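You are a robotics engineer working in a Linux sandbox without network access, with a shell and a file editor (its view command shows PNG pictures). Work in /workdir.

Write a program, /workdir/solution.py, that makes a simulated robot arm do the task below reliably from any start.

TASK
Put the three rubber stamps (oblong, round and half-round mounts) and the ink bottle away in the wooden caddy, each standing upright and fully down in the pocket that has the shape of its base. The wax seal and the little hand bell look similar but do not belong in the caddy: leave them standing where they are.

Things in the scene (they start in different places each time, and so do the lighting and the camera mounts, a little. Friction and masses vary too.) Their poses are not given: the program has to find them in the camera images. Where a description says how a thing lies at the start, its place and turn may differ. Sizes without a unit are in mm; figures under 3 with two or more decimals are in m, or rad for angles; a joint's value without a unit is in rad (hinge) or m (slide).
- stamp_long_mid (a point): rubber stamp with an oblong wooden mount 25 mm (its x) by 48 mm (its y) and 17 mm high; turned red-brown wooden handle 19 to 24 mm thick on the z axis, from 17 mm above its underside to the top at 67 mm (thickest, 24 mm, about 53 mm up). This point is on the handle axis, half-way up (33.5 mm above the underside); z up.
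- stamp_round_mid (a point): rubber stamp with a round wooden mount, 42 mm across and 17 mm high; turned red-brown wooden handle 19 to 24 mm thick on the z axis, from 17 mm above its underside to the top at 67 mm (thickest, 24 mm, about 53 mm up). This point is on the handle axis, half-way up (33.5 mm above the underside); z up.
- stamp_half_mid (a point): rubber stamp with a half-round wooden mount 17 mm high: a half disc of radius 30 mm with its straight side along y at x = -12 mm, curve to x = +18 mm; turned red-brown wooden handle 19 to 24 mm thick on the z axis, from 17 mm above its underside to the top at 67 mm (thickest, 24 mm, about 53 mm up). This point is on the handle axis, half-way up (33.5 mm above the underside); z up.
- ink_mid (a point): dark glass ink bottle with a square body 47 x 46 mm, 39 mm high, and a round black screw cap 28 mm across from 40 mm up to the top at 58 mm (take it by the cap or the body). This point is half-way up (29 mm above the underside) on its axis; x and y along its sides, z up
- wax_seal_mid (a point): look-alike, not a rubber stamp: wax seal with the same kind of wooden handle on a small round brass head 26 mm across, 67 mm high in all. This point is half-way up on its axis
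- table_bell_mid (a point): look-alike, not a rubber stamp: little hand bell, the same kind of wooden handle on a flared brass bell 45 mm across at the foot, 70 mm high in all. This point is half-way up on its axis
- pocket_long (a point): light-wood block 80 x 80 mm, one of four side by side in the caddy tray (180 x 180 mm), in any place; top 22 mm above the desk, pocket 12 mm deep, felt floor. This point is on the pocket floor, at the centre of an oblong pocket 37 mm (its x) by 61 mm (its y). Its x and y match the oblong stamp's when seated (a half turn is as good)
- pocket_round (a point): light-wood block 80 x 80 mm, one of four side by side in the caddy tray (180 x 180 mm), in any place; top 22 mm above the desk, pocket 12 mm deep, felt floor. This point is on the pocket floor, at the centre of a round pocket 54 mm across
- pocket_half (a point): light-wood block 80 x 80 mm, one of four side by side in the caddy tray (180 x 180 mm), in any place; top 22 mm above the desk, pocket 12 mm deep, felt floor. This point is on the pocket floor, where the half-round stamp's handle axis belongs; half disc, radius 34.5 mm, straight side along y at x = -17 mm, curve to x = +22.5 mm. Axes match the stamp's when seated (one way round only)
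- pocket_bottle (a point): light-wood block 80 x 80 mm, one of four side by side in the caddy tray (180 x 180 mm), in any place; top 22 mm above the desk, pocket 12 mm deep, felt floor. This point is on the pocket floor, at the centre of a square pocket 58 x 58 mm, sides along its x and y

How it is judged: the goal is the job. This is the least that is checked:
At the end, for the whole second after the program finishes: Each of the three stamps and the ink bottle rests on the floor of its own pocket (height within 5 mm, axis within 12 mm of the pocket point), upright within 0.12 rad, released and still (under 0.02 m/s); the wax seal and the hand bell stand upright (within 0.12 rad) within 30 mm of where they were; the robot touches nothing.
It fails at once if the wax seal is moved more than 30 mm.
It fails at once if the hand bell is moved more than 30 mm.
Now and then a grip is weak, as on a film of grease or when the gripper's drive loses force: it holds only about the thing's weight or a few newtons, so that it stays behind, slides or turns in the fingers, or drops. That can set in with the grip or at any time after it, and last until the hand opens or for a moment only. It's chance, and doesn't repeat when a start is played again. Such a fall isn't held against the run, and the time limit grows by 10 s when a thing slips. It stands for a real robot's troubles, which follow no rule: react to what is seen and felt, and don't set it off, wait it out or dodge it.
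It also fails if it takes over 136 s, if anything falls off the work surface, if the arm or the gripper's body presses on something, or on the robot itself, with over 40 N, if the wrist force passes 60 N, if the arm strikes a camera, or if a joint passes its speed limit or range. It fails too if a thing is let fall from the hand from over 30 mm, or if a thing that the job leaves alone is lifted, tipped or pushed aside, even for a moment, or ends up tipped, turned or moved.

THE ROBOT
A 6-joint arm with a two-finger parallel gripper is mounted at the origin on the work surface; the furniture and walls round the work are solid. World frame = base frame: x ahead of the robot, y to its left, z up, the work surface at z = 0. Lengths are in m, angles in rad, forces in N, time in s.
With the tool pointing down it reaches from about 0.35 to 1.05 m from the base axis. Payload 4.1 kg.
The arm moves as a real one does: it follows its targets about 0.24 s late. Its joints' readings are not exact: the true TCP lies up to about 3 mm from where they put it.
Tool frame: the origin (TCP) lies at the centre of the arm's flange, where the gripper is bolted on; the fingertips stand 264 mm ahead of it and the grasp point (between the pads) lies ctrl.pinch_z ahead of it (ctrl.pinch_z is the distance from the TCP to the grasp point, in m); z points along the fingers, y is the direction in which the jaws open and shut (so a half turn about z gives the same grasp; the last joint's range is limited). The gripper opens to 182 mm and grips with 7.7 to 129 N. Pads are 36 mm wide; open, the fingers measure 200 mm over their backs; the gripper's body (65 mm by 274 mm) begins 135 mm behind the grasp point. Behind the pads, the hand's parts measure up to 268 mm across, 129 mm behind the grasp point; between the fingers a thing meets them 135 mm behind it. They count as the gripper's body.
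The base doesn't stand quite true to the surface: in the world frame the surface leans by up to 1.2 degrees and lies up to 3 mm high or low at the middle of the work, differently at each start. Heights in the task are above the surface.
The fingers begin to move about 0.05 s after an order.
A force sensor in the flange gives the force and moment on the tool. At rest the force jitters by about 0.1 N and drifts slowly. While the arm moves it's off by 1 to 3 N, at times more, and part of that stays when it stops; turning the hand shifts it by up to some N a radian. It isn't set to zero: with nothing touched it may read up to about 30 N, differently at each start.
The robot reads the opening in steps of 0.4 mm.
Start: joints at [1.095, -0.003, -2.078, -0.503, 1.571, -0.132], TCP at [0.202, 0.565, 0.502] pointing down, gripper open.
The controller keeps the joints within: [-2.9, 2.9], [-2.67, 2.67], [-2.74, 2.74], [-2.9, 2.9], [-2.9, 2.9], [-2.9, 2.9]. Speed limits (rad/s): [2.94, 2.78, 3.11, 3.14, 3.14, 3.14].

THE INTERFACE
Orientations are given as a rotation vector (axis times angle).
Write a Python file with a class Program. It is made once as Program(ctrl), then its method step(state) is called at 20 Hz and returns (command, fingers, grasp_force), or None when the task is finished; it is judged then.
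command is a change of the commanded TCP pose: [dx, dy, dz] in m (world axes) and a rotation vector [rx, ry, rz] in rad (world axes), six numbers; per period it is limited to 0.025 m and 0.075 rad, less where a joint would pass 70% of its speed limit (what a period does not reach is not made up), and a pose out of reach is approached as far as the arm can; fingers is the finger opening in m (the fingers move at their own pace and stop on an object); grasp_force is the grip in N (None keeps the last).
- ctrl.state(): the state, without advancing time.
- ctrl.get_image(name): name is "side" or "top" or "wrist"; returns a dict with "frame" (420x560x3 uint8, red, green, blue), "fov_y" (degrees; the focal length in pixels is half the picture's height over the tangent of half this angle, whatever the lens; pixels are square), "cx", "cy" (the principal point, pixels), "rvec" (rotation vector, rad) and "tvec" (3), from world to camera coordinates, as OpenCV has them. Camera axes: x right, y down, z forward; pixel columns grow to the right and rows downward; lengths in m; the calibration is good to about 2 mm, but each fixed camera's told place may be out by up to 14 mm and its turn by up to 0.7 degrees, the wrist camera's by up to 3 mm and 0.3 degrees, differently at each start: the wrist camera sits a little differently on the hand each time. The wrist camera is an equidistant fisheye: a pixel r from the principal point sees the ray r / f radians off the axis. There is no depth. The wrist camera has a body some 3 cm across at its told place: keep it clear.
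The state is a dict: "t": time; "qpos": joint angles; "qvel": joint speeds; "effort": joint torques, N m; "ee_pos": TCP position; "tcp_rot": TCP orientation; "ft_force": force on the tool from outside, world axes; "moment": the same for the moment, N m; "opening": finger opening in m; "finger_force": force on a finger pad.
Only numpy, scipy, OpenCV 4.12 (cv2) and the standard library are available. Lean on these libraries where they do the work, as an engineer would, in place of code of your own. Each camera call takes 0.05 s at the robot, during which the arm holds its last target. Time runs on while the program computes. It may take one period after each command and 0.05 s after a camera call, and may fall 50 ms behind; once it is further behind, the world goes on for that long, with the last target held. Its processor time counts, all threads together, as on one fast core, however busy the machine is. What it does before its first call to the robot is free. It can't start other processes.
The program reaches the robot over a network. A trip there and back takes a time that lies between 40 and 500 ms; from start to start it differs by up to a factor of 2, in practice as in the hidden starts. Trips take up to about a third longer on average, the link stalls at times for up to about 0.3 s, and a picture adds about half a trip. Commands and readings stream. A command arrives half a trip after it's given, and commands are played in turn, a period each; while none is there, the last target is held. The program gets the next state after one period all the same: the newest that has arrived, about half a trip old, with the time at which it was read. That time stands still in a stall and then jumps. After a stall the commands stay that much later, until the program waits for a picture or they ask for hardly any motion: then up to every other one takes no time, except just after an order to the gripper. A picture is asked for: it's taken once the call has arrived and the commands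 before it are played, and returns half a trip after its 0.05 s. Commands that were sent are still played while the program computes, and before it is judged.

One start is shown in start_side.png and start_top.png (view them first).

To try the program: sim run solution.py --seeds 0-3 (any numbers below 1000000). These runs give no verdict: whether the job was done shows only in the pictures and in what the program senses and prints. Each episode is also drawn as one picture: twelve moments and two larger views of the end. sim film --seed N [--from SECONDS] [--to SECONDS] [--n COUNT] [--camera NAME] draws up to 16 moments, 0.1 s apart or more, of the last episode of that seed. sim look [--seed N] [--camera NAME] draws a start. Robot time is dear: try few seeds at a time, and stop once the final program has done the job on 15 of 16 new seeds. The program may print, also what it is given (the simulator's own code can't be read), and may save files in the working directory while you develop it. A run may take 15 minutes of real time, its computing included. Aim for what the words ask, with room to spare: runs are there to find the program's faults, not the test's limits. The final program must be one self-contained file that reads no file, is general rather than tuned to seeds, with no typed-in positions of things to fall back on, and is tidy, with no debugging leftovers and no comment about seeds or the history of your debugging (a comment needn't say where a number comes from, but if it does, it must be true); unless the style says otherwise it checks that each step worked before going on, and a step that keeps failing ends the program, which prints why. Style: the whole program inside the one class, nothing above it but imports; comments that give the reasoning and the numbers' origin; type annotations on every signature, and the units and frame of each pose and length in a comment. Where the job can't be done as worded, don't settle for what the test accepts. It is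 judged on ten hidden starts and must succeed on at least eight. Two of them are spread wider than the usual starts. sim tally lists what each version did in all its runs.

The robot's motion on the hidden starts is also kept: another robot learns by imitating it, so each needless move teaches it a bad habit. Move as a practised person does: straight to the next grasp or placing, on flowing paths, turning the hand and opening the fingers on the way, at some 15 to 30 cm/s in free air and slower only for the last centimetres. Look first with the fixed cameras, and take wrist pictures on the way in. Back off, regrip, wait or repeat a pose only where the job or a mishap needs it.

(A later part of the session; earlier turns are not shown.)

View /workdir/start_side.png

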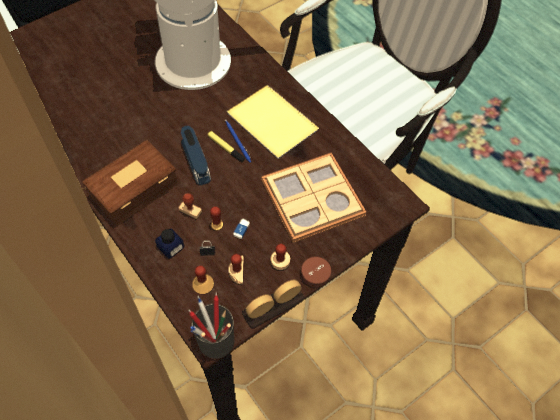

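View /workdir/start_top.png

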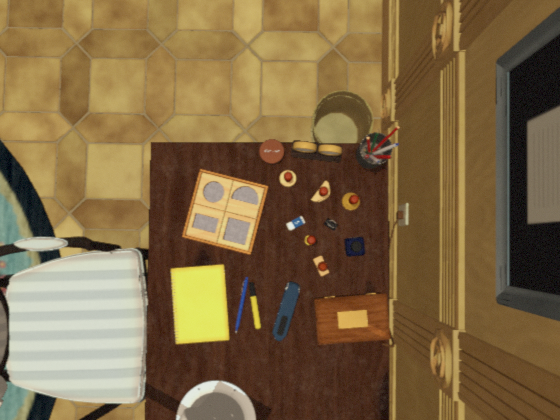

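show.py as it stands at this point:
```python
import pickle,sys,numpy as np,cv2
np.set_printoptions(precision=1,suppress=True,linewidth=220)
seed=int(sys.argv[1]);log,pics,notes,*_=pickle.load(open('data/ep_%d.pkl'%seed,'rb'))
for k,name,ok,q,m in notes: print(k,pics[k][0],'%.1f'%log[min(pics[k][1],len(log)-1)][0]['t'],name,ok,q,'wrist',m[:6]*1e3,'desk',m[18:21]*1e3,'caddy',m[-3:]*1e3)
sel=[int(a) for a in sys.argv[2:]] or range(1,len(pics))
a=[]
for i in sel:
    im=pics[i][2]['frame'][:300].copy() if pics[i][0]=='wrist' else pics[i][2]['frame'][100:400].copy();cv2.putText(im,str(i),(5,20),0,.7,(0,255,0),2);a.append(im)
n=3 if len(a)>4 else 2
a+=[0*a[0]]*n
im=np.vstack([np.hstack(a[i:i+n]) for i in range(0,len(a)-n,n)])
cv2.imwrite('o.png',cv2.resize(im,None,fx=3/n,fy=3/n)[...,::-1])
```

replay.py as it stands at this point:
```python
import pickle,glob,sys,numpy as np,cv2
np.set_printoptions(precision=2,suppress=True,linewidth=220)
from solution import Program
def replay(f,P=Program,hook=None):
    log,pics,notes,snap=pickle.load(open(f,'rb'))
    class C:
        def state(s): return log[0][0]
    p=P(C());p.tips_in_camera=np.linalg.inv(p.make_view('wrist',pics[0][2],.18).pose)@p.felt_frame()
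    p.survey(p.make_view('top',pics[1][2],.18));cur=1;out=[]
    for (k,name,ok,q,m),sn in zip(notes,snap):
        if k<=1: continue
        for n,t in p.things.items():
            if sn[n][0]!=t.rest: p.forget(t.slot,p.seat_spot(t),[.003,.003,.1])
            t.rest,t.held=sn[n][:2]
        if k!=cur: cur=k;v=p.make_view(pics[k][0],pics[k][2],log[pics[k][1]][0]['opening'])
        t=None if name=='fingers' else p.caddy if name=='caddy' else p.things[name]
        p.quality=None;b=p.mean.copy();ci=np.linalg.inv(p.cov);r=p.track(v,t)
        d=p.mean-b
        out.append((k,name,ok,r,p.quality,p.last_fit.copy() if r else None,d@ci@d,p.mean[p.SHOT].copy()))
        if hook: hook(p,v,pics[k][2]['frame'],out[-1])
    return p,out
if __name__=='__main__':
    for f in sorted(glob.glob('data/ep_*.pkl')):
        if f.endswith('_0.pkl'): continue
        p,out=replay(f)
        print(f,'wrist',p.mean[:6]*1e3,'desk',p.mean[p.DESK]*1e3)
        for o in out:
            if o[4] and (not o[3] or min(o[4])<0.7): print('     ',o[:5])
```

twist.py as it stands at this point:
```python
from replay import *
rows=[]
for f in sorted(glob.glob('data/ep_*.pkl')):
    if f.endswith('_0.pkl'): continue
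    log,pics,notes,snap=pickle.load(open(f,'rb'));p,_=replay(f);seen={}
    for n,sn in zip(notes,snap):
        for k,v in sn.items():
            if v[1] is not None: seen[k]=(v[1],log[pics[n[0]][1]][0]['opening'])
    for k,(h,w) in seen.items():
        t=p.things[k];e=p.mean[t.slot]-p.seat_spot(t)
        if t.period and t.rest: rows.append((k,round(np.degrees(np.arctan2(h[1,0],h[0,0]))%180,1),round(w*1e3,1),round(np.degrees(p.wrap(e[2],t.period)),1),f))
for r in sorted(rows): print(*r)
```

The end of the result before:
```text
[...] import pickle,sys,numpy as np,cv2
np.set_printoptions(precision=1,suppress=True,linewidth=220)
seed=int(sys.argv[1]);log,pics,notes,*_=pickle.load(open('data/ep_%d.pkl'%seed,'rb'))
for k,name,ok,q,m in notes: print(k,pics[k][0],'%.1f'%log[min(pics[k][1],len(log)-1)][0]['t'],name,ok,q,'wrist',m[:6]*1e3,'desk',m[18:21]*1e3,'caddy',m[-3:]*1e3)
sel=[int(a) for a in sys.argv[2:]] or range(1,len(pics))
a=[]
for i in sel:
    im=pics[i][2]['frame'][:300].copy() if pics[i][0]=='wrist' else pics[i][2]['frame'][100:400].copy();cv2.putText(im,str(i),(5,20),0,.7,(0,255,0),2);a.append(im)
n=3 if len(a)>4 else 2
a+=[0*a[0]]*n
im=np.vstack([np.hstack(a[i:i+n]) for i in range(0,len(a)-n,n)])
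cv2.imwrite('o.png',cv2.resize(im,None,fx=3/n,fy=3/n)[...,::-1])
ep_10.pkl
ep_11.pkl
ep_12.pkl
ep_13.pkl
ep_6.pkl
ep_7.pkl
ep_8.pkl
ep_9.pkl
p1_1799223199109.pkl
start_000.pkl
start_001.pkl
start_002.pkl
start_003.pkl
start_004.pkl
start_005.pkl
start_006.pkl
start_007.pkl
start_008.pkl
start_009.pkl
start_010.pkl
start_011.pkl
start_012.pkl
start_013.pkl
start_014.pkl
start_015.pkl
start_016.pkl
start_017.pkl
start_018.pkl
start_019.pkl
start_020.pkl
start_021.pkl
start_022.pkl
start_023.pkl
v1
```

```bash
cd /workdir && cat -n solution.py | sed -n 240,280p; cat -n solution.py | sed -n 684,782p; cat -n solution.py | sed -n 1000,1200p
```

```bash
cd /workdir && export OMP_NUM_THREADS=1 OPENBLAS_NUM_THREADS=1; python3 show.py 9 6 7 8 9
```

View /workdir/o.png

```text
   240	            raise self.Mishap(thing, "does not go down into its pocket")
   241	        yield from self.release()
   242	        self.forget(thing.slot, self.seat_spot(thing), [0.003, 0.003, 0.1])
   243	        thing.rest, self.unchecked = self.FLOOR, thing
   244	
   245	    def check_hold(self, view: "Program.View", thing: "Program.Thing") -> bool:
   246	        """See whether the gripped thing has slid or turned in the fingers; if so, note how."""
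   247	        hand = self.hand_in(view)
   248	        # A handle can slide 20 mm down the pads, or be pushed 12 mm up them.
   249	        slid = max((hand @ self.frame([0, 0, slide]) @ thing.held for slide in np.arange(-0.012, 0.021, 0.002)),
   250	                   key=lambda pose: self.evidence(view, thing.solids[:1], pose))
   251	        pose, quality = self.refit([view], thing, slid, np.array([0.0005, 0.0005, 0.004, 0.02, 0.02, 0.1]))
   252	        change = np.linalg.inv(hand @ thing.held) @ pose
   253	        twist = abs(np.arctan2(change[1, 0], change[0, 0])) if thing.period else 0.0
   254	        self.last_hold = (round(change[2, 3] * 1000, 1), round(twist, 2), round(quality, 2))
   255	        moved = quality > 0.6 and (abs(change[2, 3]) > 0.004 or twist > 0.1)
   256	        if moved:
   257	            thing.held = np.linalg.inv(hand) @ pose
   258	        return moved
   259	
   260	    def leaving(self, plan: np.ndarray) -> dict[int, Callable[[], None]]:
   261	        """The look that checks the last placing, keyed by when the plan has lifted the fingers off."""
   262	        def check() -> None:
   263	            thing, self.unchecked = self.unchecked, None
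   264	            view = self.picture()
   265	            self.track(view, self.caddy)
   266	            if not (self.track(view, thing, reach=0.006) and self.is_seated(thing)):
   267	                raise self.Mishap(thing, "is not seen down in its pocket")
   268	            self.todo.remove(thing)
   269	
   270	        if self.unchecked is None:
   271	            return {}
   272	        return {min(int(np.argmax(plan[:, 2] > self.hand[2] + 0.025)) + self.LAG - 1, len(plan) - 1): check}
   273	
   274	    def is_seated(self, thing: "Program.Thing") -> bool:
   275	        """Whether the thing, as now believed, stands on the floor of its own pocket."""
   276	        error = self.mean[thing.slot] - self.seat_spot(thing)
   277	        return bool(thing.rest == self.FLOOR and np.hypot(*error[:2]) < 0.009
   278	                    and (not thing.period or abs(self.wrap(error[2], thing.period)) < 0.35))
   279	
   280	    # ------------------------------------------------------------------- recovery
   684	        self.bare = 8 * np.argwhere(room[::8, ::8] > 0.045 * scale)[:, ::-1]
   685	        other *= 1 - cv2.dilate(cv2.fillPoly(np.zeros_like(desk), [tray], 1), np.ones((7, 7)))
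   686	        self.clutter = np.vstack(cv2.findContours(other, cv2.RETR_LIST, cv2.CHAIN_APPROX_NONE)[0])[::3, 0]
   687	        self.overview = view
   688	
   689	    def find_caddy(self, view: "Program.View", on_top: np.ndarray, scale: float) -> None:
   690	        """Find the caddy as four felt patches in a square, and which pocket lies in which block."""
   691	        patches = self.on_desk(view, self.peaks(view.maps["grey"] * on_top, 0.05 * scale, 10), self.RIM)
   692	        square = self.PITCH * np.sqrt([1, 1, 1, 1, 2, 2])
   693	        fits = [(np.abs(np.sort(pdist(four)) - square).max(), np.array(four)) for four in combinations(patches, 4)]
   694	        error, four = min(fits, key=lambda fit: fit[0], default=(1.0, None))
   695	        if error > 0.025:                                   # m; the half disc is off its block's centre
   696	            raise self.Failure("the caddy's four pockets are not in the top picture")
   697	        self.desk_origin = four.mean(0)
   698	        yaw = np.angle(-np.sum(((four - self.desk_origin) @ [1, 1j]) ** 4)) / 4
   699	        self.forget(self.caddy.slot, np.r_[self.desk_origin, yaw], [0.05, 0.05, 0.2])
   700	
   701	        def pocket(name: str, block: np.ndarray) -> "Program.Solid":
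   702	            points = self.prism(self.pocket_plans[name], 1000 * self.FLOOR, 1000 * self.RIM)
   703	            return self.Solid(self.apply(block, points), "grey", hollow=True)
   704	
   705	        # Poses in the caddy's frame of the four blocks, each turned all four ways.
   706	        blocks = [[self.frame(np.r_[centre, 0], [0, 0, quarter * np.pi / 2]) for quarter in range(4)]
   707	                  for centre in self.PITCH / 2 * np.array([[1, 1], [1, -1], [-1, -1], [-1, 1]])]
   708	        names = list(self.pocket_plans)
   709	        scores = np.array([[[self.evidence(view, [pocket(name, block)], self.pose_of(self.caddy))
   710	                             for block in turns] for turns in blocks] for name in names])
   711	        for i, j in zip(*linear_sum_assignment(scores.max(2), maximize=True)):
   712	            quarter = int(np.argmax(scores[i, j]))
   713	            self.caddy.solids.append(pocket(names[i], blocks[j][quarter]))
   714	            # The half disc's circle is centred in its block; the stamp's axis is 12 mm from there.
   715	            axis = np.array([0.012 * (names[i] == "half-round stamp"), 0, 0])
   716	            self.things[names[i]].seat = np.r_[self.apply(blocks[j][quarter], axis)[:2], quarter * np.pi / 2]
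   717	
   718	    @staticmethod
   719	    def peaks(image: np.ndarray, size: float, count: int) -> np.ndarray:
   720	        """Pixels of the `count` strongest blobs about `size` pixels across, strongest first."""
   721	        blob = cv2.GaussianBlur(image, (0, 0), size / 3) - cv2.GaussianBlur(image, (0, 0), size / 1.5)
   722	        top = cv2.dilate(blob, np.ones((int(size) | 1,) * 2))
   723	        rows, columns = np.nonzero((blob == top) & (blob > 0.03))
   724	        return np.c_[columns, rows][np.argsort(-blob[rows, columns])[:count]]
   725	
   726	    # --------------------------------------------------------- pictures and fitting
   727	
   728	    def picture(self, camera: str = "wrist") -> "Program.View":
   729	        """Take a picture."""
   730	        return self.make_view(camera, self.ctrl.get_image(camera), self.state["opening"])
   731	
   732	    def make_view(self, camera: str, shot: dict, opening: float) -> "Program.View":
   733	        """Turn a camera's answer into a view with soft maps of the colours that matter."""
   734	        focal = shot["frame"].shape[0] / 2 / np.tan(np.radians(shot["fov_y"]) / 2)
   735	        view = self.View(camera, np.linalg.inv(self.frame(shot["tvec"], shot["rvec"])),
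   736	                         np.array([[focal, 0, shot["cx"]], [0, focal, shot["cy"]], [0, 0, 1]]), opening)
   737	        image = (shot["frame"][:self.HAND_ROW] if camera == "wrist" else shot["frame"]).astype(np.float32)
   738	
   739	        def ramp(values: np.ndarray, zero: float, one: float) -> np.ndarray:
   740	            return np.clip((values - zero) / (one - zero), 0, 1)
   741	
   742	        # Log ratios of the channels hardly change in the hand's shadow. Read off pictures: red over
   743	        # green is 0.6 to 1.1 on handles, 0.4 on the desk and under 0.3 on light wood; green over
   744	        # blue is 0.85 on brass, 0.35 on wood and desk, 0.05 on felt and under -0.15 on the glass.
   745	        red, green, blue = cv2.split(cv2.log(cv2.GaussianBlur(image, (3, 3), 0.7) + 4))
   746	        redness, yellowness = red - green, green - blue
   747	        brown = (redness > 0.25) & (redness < 0.6) & (yellowness < 0.55) & (green < 4.5)
   748	        light, flush = (channel - float(np.median(channel[::4, ::4][brown[::4, ::4]]))
   749	                        for channel in (green, redness))                     # both against the desk
   750	        is_light = ramp(light, 0.25, 0.85)
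   751	        is_red = ramp(flush + 0.12 * ramp(light, 0, 0.5), 0.08, 0.33)        # gloss pales the knobs
   752	        neutral = ramp(yellowness, 0.3, 0.12)
   753	        pale, dark = is_light * (1 - is_red), 1 - is_light
   754	        view.maps = {"red": is_red,
   755	                     "light": ramp(light, 0.1, 0.6),
   756	                     "brass": pale * ramp(yellowness, 0.4, 0.8),
   757	                     "wood": pale * (1 - neutral) * ramp(yellowness, 0.95, 0.55),
   758	                     "grey": neutral * ramp(light, -0.3, 0.1),
   759	                     "blue": dark * ramp(yellowness, 0.06, -0.18) * ramp(redness, -0.45, -0.25),
   760	                     "black": dark * ramp(yellowness, -0.18, 0.06) * ramp(redness, 0.3, 0.15) * ramp(yellowness, 0.45, 0.3),
   761	                     # The caddy's glare can warm glass and cap by 0.3, so their outlines get wide ramps.
   762	                     "glass": dark * ramp(yellowness, 0.25, -0.15),
   763	                     "cap": dark * ramp(yellowness, -0.25, 0.15) * ramp(redness, 0.45, 0.25),
   764	                     "desk": brown.astype(np.float32)}
   765	        # Joint readings put each picture out by a little of its own, and differently from place to
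   766	        # place, so the caddy's spot is allowed to drift as well (m and rad).
   767	        self.forget(self.SHOT, np.zeros(6), [0.0005] * 3 + [0.001] * 3)
   768	        self.cov[self.caddy.slot, self.caddy.slot] += np.diag([0.0003, 0.0003, 0.002]) ** 2
   769	        return view
   770	
   771	    def forget(self, slot: slice, mean: Any, spread: Any) -> None:
   772	        """Start a part of the filter's state afresh with these means and standard deviations."""
   773	        self.mean[slot] = mean
   774	        self.cov[slot, :] = self.cov[:, slot] = 0
   775	        self.cov[slot, slot] = np.diag(np.square(spread))
   776	
   777	    def track(self, view: "Program.View", thing: "Program.Thing | None", reach: float | None = None) -> bool:
   778	        """Fit a standing thing's outlines (None: the fingers') and update the filter.
   779	
   780	        The search reaches `reach` m, or as far as the filter is unsure. Returns whether the
   781	        picture bore the fit out; if it did not, the filter stays as it was.
   782	        """
  1000	
  1001	    def standing(self, spot: np.ndarray, rest: float = 0.0) -> np.ndarray:
  1002	        """World pose of a thing upright at a spot, with its underside `rest` m above the desk."""
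  1003	        _, along_x, along_y = self.mean[self.DESK]
  1004	        lean = self.frame([spot[0], spot[1], self.desk_z(spot)], [along_y, -along_x, 0])
  1005	        return lean @ self.frame([0, 0, rest], [0, 0, spot[2]])
  1006	
  1007	    def pose_of(self, thing: "Program.Thing") -> np.ndarray:
  1008	        """World pose of a thing at rest, as now believed."""
  1009	        return self.standing(self.mean[thing.slot], thing.rest) if thing.fallen is None else thing.fallen
  1010	
  1011	    def seat_spot(self, thing: "Program.Thing") -> np.ndarray:
  1012	        """Spot of the thing's pocket."""
  1013	        xy = self.apply(self.pose_of(self.caddy), np.r_[thing.seat[:2], 0])[:2]
  1014	        return np.r_[xy, self.mean[self.caddy.slot][2] + thing.seat[2]]
  1015	
  1016	    @staticmethod
  1017	    def project(view: "Program.View", points: np.ndarray) -> tuple[np.ndarray, np.ndarray]:
  1018	        """Pixels of camera-frame points (m), and their derivatives by a shift and a turn."""
  1019	        zero, points = np.zeros(3), np.ascontiguousarray(points)[:, None]
  1020	        if view.camera == "wrist":
  1021	            pixels, slope = cv2.fisheye.projectPoints(points, zero, zero, view.matrix, np.zeros(4))
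  1022	            columns = [11, 12, 13, 8, 9, 10]
  1023	        else:
  1024	            pixels, slope = cv2.projectPoints(points, zero, zero, view.matrix, None)
  1025	            columns = [3, 4, 5, 0, 1, 2]
  1026	        return pixels[:, 0], slope[:, columns].reshape(-1, 2, 6)
  1027	
  1028	    def on_desk(self, view: "Program.View", pixels: Any, height: float) -> np.ndarray:
  1029	        """World x, y (m) at which the pixels' rays pass `height` m above the desk."""
  1030	        pixels = np.array(pixels, float).reshape(-1, 1, 2)
  1031	        if len(pixels) == 0:
  1032	            return np.zeros((0, 2))
  1033	        lens = cv2.fisheye if view.camera == "wrist" else cv2
  1034	        flat = lens.undistortPoints(pixels, view.matrix, np.zeros(4))[:, 0]
  1035	        camera = self.camera_pose(view)
  1036	        rays, eye = np.c_[flat, np.ones(len(flat))] @ camera[:3, :3].T, camera[:3, 3]
  1037	        sink = rays[:, 2] - rays[:, :2] @ self.mean[self.DESK][1:]
  1038	        return eye[:2] + rays[:, :2] * ((self.desk_z(eye) + height - eye[2]) / sink)[:, None]
  1039	
  1040	    def outline(self, view: "Program.View", solid: "Program.Solid", pose: np.ndarray) -> np.ndarray:
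  1041	        """Camera-frame points (m) round the solid's outline; `pose` is the solid's in that frame."""
  1042	        points = self.apply(pose, solid.points)
  1043	        if not solid.hollow:
  1044	            pixels = self.project(view, points)[0].astype(np.float32)
  1045	            return points[cv2.convexHull(pixels, returnPoints=False)[:, 0]]
  1046	        # The felt ends at the floor's edge where the wall faces the camera, and elsewhere at the rim.
  1047	        floor, rim = (np.stack([ring, np.roll(ring, -1, 0)], 1) for ring in np.split(points, 2))
  1048	        outward = np.cross(floor[:, 1] - floor[:, 0], rim[:, 0] - floor[:, 0])
  1049	        return np.where((np.sum(outward * floor[:, 0], axis=1) > 0)[:, None, None], floor, rim).reshape(-1, 3)
  1050	
  1051	    def polygon(self, view: "Program.View", solid: "Program.Solid", pose: np.ndarray) -> np.ndarray:
  1052	        """The solid's outline in whole pixels; `pose` is the solid's in the camera's frame."""
  1053	        return np.rint(self.project(view, self.outline(view, solid, pose))[0]).astype(np.int32)
  1054	
  1055	    # --------------------------------------------------------------------- models
  1056	
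  1057	    def build_models(self) -> None:
  1058	        """The things' shapes and the filter. Sizes (mm) are given, profiles read off wrist pictures."""
  1059	        def handle(neck: float, foot: float, lift: float = 0.0) -> "Program.Solid":
  1060	            knob = [(11.2, 47), (12, 53), (11.3, 59), (9.3, 64), (6.5, 67)]
  1061	            return self.Solid(self.turned([(neck, foot)] + [(r, z + lift) for r, z in knob]), "red")
  1062	
  1063	        def mount(plan: np.ndarray) -> "Program.Solid":
  1064	            return self.Solid(self.prism(plan, 3, 17), "wood")      # the wood starts above the rubber
  1065	
  1066	        quarter = np.pi / 2
  1067	        shapes = {
  1068	            "oblong stamp": ([handle(5, 17), mount(self.box(25, 48, 2))], np.pi),
  1069	            "round stamp": ([handle(9.5, 17), mount(self.arc(21))], 0.0),
  1070	            "half-round stamp": ([handle(9.5, 17), mount(self.arc(30, -12, quarter))], 2 * np.pi),
  1071	            "ink bottle": ([self.Solid(self.turned([(14, 40), (14, 58)]), "cap"),
  1072	                            self.Solid(self.prism(self.box(47, 46, 5), 1, 37), "glass")], quarter),
  1073	            "wax seal": ([handle(9.5, 17), self.Solid(self.turned([(13, 0), (13, 8)]), "brass")], 0.0),
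  1074	            "hand bell": ([handle(9.5, 28, 3), self.Solid(self.turned([(22.5, 0), (22, 3), (10, 28)]), "brass")], 0.0),
  1075	            "caddy": ([self.Solid(self.prism(self.box(180, 180, 1), 0, 16), "light")], quarter),
  1076	        }
  1077	        starts = self.DESK.stop + 3 * np.arange(len(shapes))
  1078	        self.things = {name: self.Thing(name, solids, slice(start, start + 3), period)
  1079	                       for start, (name, (solids, period)) in zip(starts, shapes.items())}
  1080	        self.caddy, self.bottle = self.things.pop("caddy"), self.things["ink bottle"]
  1081	        # Plans (mm) about the block's centre; the half disc's straight side is 5 mm behind it.
  1082	        self.pocket_plans = {"oblong stamp": self.box(37, 61), "round stamp": self.arc(27),
  1083	                             "half-round stamp": self.arc(34.5, 0, np.arccos(-5 / 34.5)),
  1084	                             "ink bottle": self.box(58, 58)}
  1085	
  1086	        # Standard deviations (m, rad): about half the limits given for the cameras and the desk,
  1087	        # the desk's height allowing for the joints' error too.
  1088	        spread = np.r_[[0.0015] * 3, [0.003] * 3, [0.008] * 3, [0.007] * 3, [0.001] * 6,
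  1089	                       0.003, 0.012, 0.012, np.ones(3 * len(shapes))]
  1090	        self.mean, self.cov = np.zeros(len(spread)), np.diag(spread ** 2)
  1091	        self.desk_origin = np.zeros(2)      # world x, y (m) at which DESK's height holds
  1092	
  1093	    def fingers(self, opening: float) -> list["Program.Solid"]:
  1094	        """The two fingers in the tip frame (m): 36 mm wide, their thickness read off wrist pictures."""
  1095	        one = np.array([[x, opening / 2 + y, z] for thick, z in ((0.0085, 0.0), (0.013, -0.115))
  1096	                        for x in (-0.018, 0.018) for y in (0, thick)])
  1097	        return [self.Solid(one * [1, side, 1], "grey") for side in (-1, 1)]
  1098	
  1099	    @staticmethod
  1100	    def turned(profile: list[tuple[float, float]]) -> np.ndarray:
  1101	        """Points (m) of a body of revolution from its (radius, height) profile in mm."""
  1102	        a = np.linspace(0, 2 * np.pi, 24, endpoint=False)
  1103	        return np.vstack([np.c_[r * np.cos(a), r * np.sin(a), np.full(24, z)] for r, z in profile]) / 1000
  1104	
  1105	    @staticmethod
  1106	    def prism(plan: np.ndarray, low: float, high: float) -> np.ndarray:
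  1107	        """Points (m) of a prism from its plan and two heights in mm: the lower ring, then the upper."""
  1108	        return np.vstack([np.c_[plan, np.full(len(plan), z)] for z in (low, high)]) / 1000
  1109	
  1110	    @staticmethod
  1111	    def box(x: float, y: float, corner: float = 0.0) -> np.ndarray:
  1112	        """Plan (mm), anticlockwise, of an x by y rectangle with corners rounded to a radius."""
  1113	        a = np.repeat(np.arange(4), 3) * np.pi / 2 + np.tile([0.01, 0.785, 1.56], 4)
  1114	        rim = np.c_[np.cos(a), np.sin(a)]
  1115	        return np.sign(rim) * (np.array([x, y]) / 2 - corner) + corner * rim
  1116	
  1117	    @staticmethod
  1118	    def arc(radius: float, centre: float = 0.0, half_angle: float = np.pi) -> np.ndarray:
  1119	        """Plan (mm), anticlockwise, of a disc or of its part about +x, centred at x = centre."""
  1120	        a = np.linspace(-half_angle, half_angle, 25)
  1121	        return np.c_[centre + radius * np.cos(a), radius * np.sin(a)]
```

```text
1 top 0.0 caddy True [1.0, 1.0, 1.0, 1.0, 0.97] wrist [0. 0. 0. 0. 0. 0.] desk [-0.5 -1.1  3.2] caddy [572.9  72.4 132.9]
1 top 0.0 oblong stamp True [1.0, 1.0] wrist [0. 0. 0. 0. 0. 0.] desk [-0.4 -1.4  4.3] caddy [572.9  71.9 132.9]
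1 top 0.0 round stamp True [1.0, 1.0] wrist [0. 0. 0. 0. 0. 0.] desk [-0.4 -3.5  5.2] caddy [573.5  71.7 133.2]
1 top 0.0 half-round stamp True [1.0, 1.0] wrist [0. 0. 0. 0. 0. 0.] desk [-0.4 -3.6  3. ] caddy [573.4  72.5 133.1]
1 top 0.0 ink bottle True [1.0, 1.0] wrist [0. 0. 0. 0. 0. 0.] desk [-0.5 -2.8  3.4] caddy [573.2  72.6 133. ]
1 top 0.0 wax seal True [1.0] wrist [0. 0. 0. 0. 0. 0.] desk [-0.4 -3.4  2.9] caddy [573.3  72.7 133. ]
1 top 0.0 hand bell True [1.0, 1.0] wrist [0. 0. 0. 0. 0. 0.] desk [-0.4 -3.2  1.6] caddy [573.1  73.2 132.9]
2 wrist 3.1 caddy True [1.0, 0.94, 0.96, 0.96, 0.84] wrist [ 0.2 -0.1 -0.1  1.6  0.6  1. ] desk [ -0.5 -13.6  -9. ] caddy [559.7  66.8 140.8]
2 wrist 3.1 oblong stamp False None wrist [ 0.2 -0.1 -0.1  1.6  0.6  1. ] desk [ -0.5 -13.6  -9. ] caddy [559.7  66.8 140.8]
2 wrist 3.1 round stamp False None wrist [ 0.2 -0.1 -0.1  1.6  0.6  1. ] desk [ -0.5 -13.6  -9. ] caddy [559.7  66.8 140.8]
2 wrist 3.1 half-round stamp False None wrist [ 0.2 -0.1 -0.1  1.6  0.6  1. ] desk [ -0.5 -13.6  -9. ] caddy [559.7  66.8 140.8]
2 wrist 3.1 ink bottle False None wrist [ 0.2 -0.1 -0.1  1.6  0.6  1. ] desk [ -0.5 -13.6  -9. ] caddy [559.7  66.8 140.8]
2 wrist 3.1 wax seal False None wrist [ 0.2 -0.1 -0.1  1.6  0.6  1. ] desk [ -0.5 -13.6  -9. ] caddy [559.7  66.8 140.8]
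2 wrist 3.1 hand bell False None wrist [ 0.2 -0.1 -0.1  1.6  0.6  1. ] desk [ -0.5 -13.6  -9. ] caddy [559.7  66.8 140.8]
3 wrist 3.7 fingers True [0.97, 0.97] wrist [-0.5  0.1 -0.4  2.5 -1.7  0.4] desk [ -0.5 -14.8  -7.9] caddy [558.4  67.5 140.9]
3 wrist 3.7 caddy True [1.0, 0.93, 0.97, 0.86] wrist [-0.4  0.2 -0.5  2.8 -1.9  0.7] desk [ -1.1 -14.5  -7. ] caddy [558.3  67.6 141.2]
3 wrist 3.7 ink bottle True [0.97, 1.0] wrist [-0.4  0.2 -0.6  2.9 -2.   0.7] desk [ -1.2 -13.7  -6.6] caddy [558.4  67.7 141.3]
4 wrist 4.8 ink bottle True [1.0, 1.0] wrist [-0.4  0.3 -0.6  3.1 -1.9  0.7] desk [ -1.5 -13.3  -6.1] caddy [558.5  67.7 141.4]
5 wrist 6.7 caddy True [1.0, 0.88, 1.0, 0.95, 0.92] wrist [-0.5  0.2 -0.6  2.7 -2.  -0.6] desk [ -1.7 -14.3  -4. ] caddy [558.1  68.3 143.1]
6 wrist 8.7 caddy True [1.0, 0.85, 1.0, 0.92, 0.89] wrist [-0.5  0.2 -0.5  2.7 -2.  -0.7] desk [ -1.6 -14.3  -2.4] caddy [557.9  68.3 141.8]
6 wrist 8.7 ink bottle False [0.32, 0.13] wrist [-0.5  0.2 -0.5  2.7 -2.  -0.7] desk [ -1.6 -14.3  -2.4] caddy [557.9  68.3 141.8]
7 wrist 10.9 caddy True [1.0, 0.88, 1.0, 1.0, 0.95] wrist [-0.5  0.1 -0.5  2.3 -1.6 -0.7] desk [ -1.6 -13.8  -1.5] caddy [558.   68.5 142.4]
8 wrist 12.7 caddy True [1.0, 0.88, 1.0, 0.95, 0.8] wrist [-0.5 -0.  -0.3  1.3 -1.5  0.1] desk [ -1.8 -13.1  -2.6] caddy [558.4  68.1 141.8]
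9 wrist 13.9 caddy True [1.0, 0.93, 1.0, 1.0, 0.77] wrist [-0.5 -0.1 -0.3  0.8 -1.5  0.5] desk [ -1.8 -12.4  -3.5] caddy [558.6  68.  141.3]
10 wrist 15.8 caddy True [1.0, 0.83, 0.93, 0.98, 0.91] wrist [-0.5 -0.1 -0.3  0.8 -1.5  0.7] desk [ -1.8 -12.4  -3.6] caddy [558.6  68.  141.2]
```

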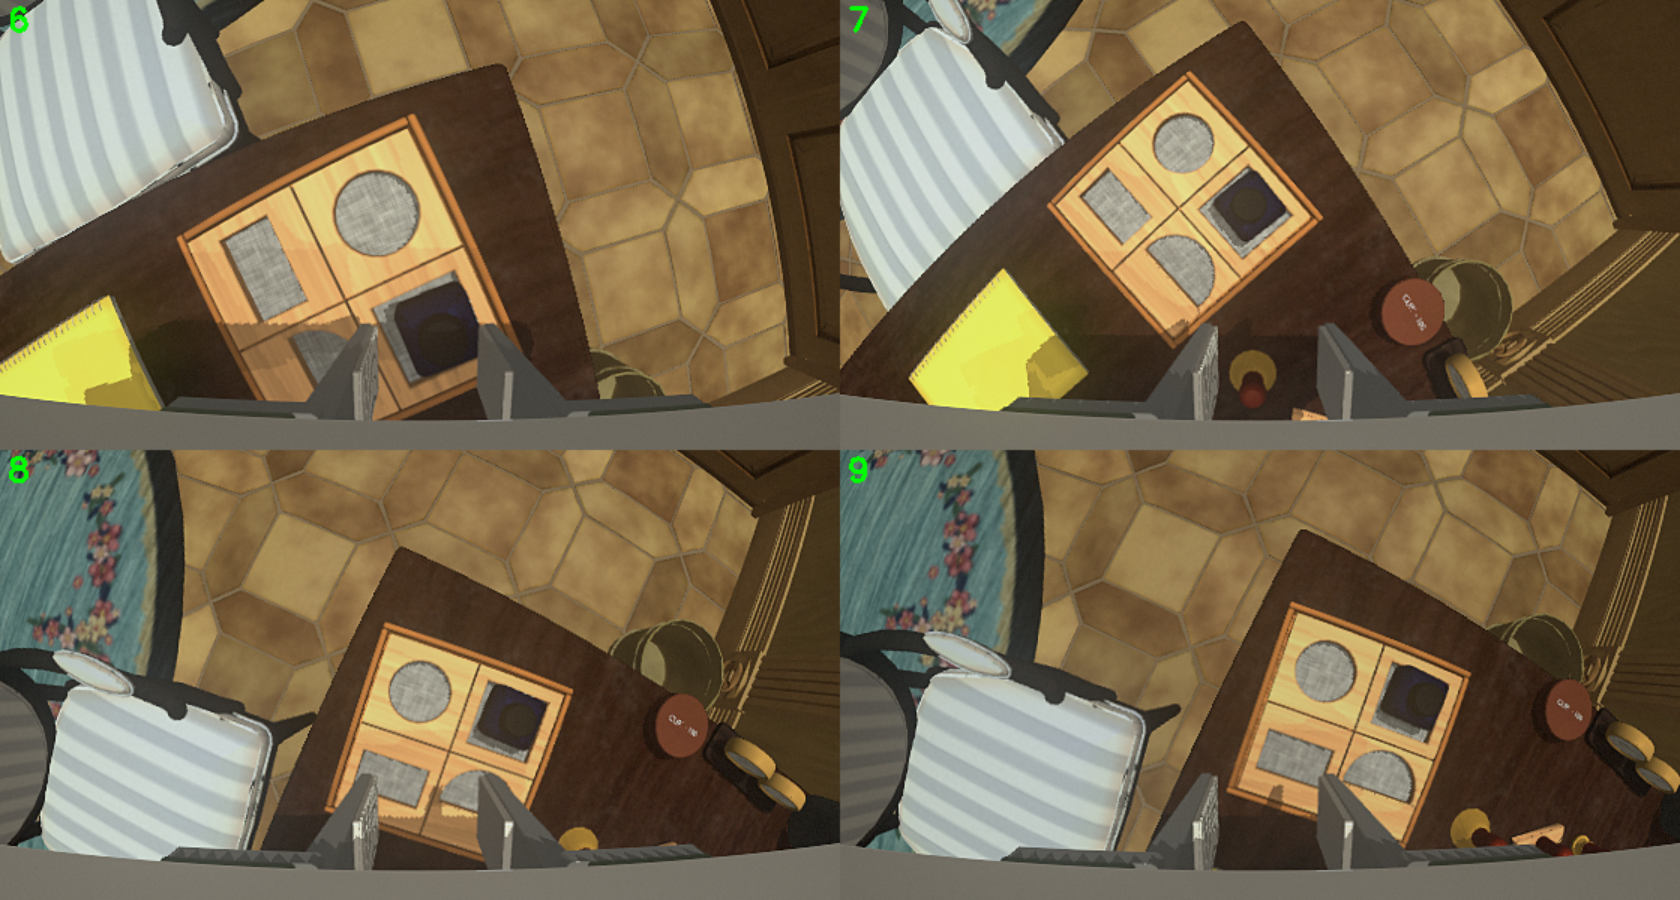

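```bash
cd /workdir && export OMP_NUM_THREADS=1 OPENBLAS_NUM_THREADS=1; cat > t_haze.py <<'E'
import pickle,numpy as np,cv2,sys
from replay import *
tiles=[]
def hook(p,v,frame,o):
    if o[1]!='ink bottle': return
    c=p.project(v,p.apply(np.linalg.inv(p.camera_pose(v))@p.pose_of(p.bottle),np.array([[0,0,.03]])))[0][0].astype(int)
    im=frame[:268].astype(np.float32)
    r,g,b=cv2.split(cv2.log(cv2.GaussianBlur(im,(3,3),.7)+4))
    def crop(a):
        a=cv2.copyMakeBorder(a,60,60,60,60,0); return a[c[1]+10:c[1]+110,c[0]+10:c[0]+110]
    G=lambda m:np.uint8(np.dstack([np.clip(m,0,1)*255]*3))
    row=[crop(np.uint8(np.clip(im*2.5,0,255))),crop(G(v.maps['glass'])),crop(G(v.maps['cap'])),crop(G((g-b)+.5)),crop(G((r-g)+.3)),crop(G((g-2.5)/2.5))]
    t=np.hstack(row).copy();cv2.putText(t,'%s %d %s'%(f[8:-4],o[0],o[4]),(0,10),0,.35,(0,255,0),1);tiles.append(t)
for f in sorted(glob.glob('data/ep_*.pkl')): replay(f,hook=hook)
while len(tiles)%3: tiles.append(0*tiles[0])
n=len(tiles)//3
cv2.imwrite('o.png',np.hstack([np.vstack(tiles[i*n:(i+1)*n]) for i in range(3)])[...,::-1])
E
python3 t_haze.py
```

View /workdir/o.png

```text
Traceback (most recent call last):
  File "/workdir/t_haze.py", line 17, in <module>
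    cv2.imwrite('o.png',np.hstack([np.vstack(tiles[i*n:(i+1)*n]) for i in range(3)])[...,::-1])
                        ~~~~~~~~~^^^^^^^^^^^^^^^^^^^^^^^^^^^^^^^^^^^^^^^^^^^^^^^^^^^
ValueError: all the input array dimensions except for the concatenation axis must match exactly, but along dimension 0, the array at index 0 has size 1095 and the array at index 1 has size 1106
```

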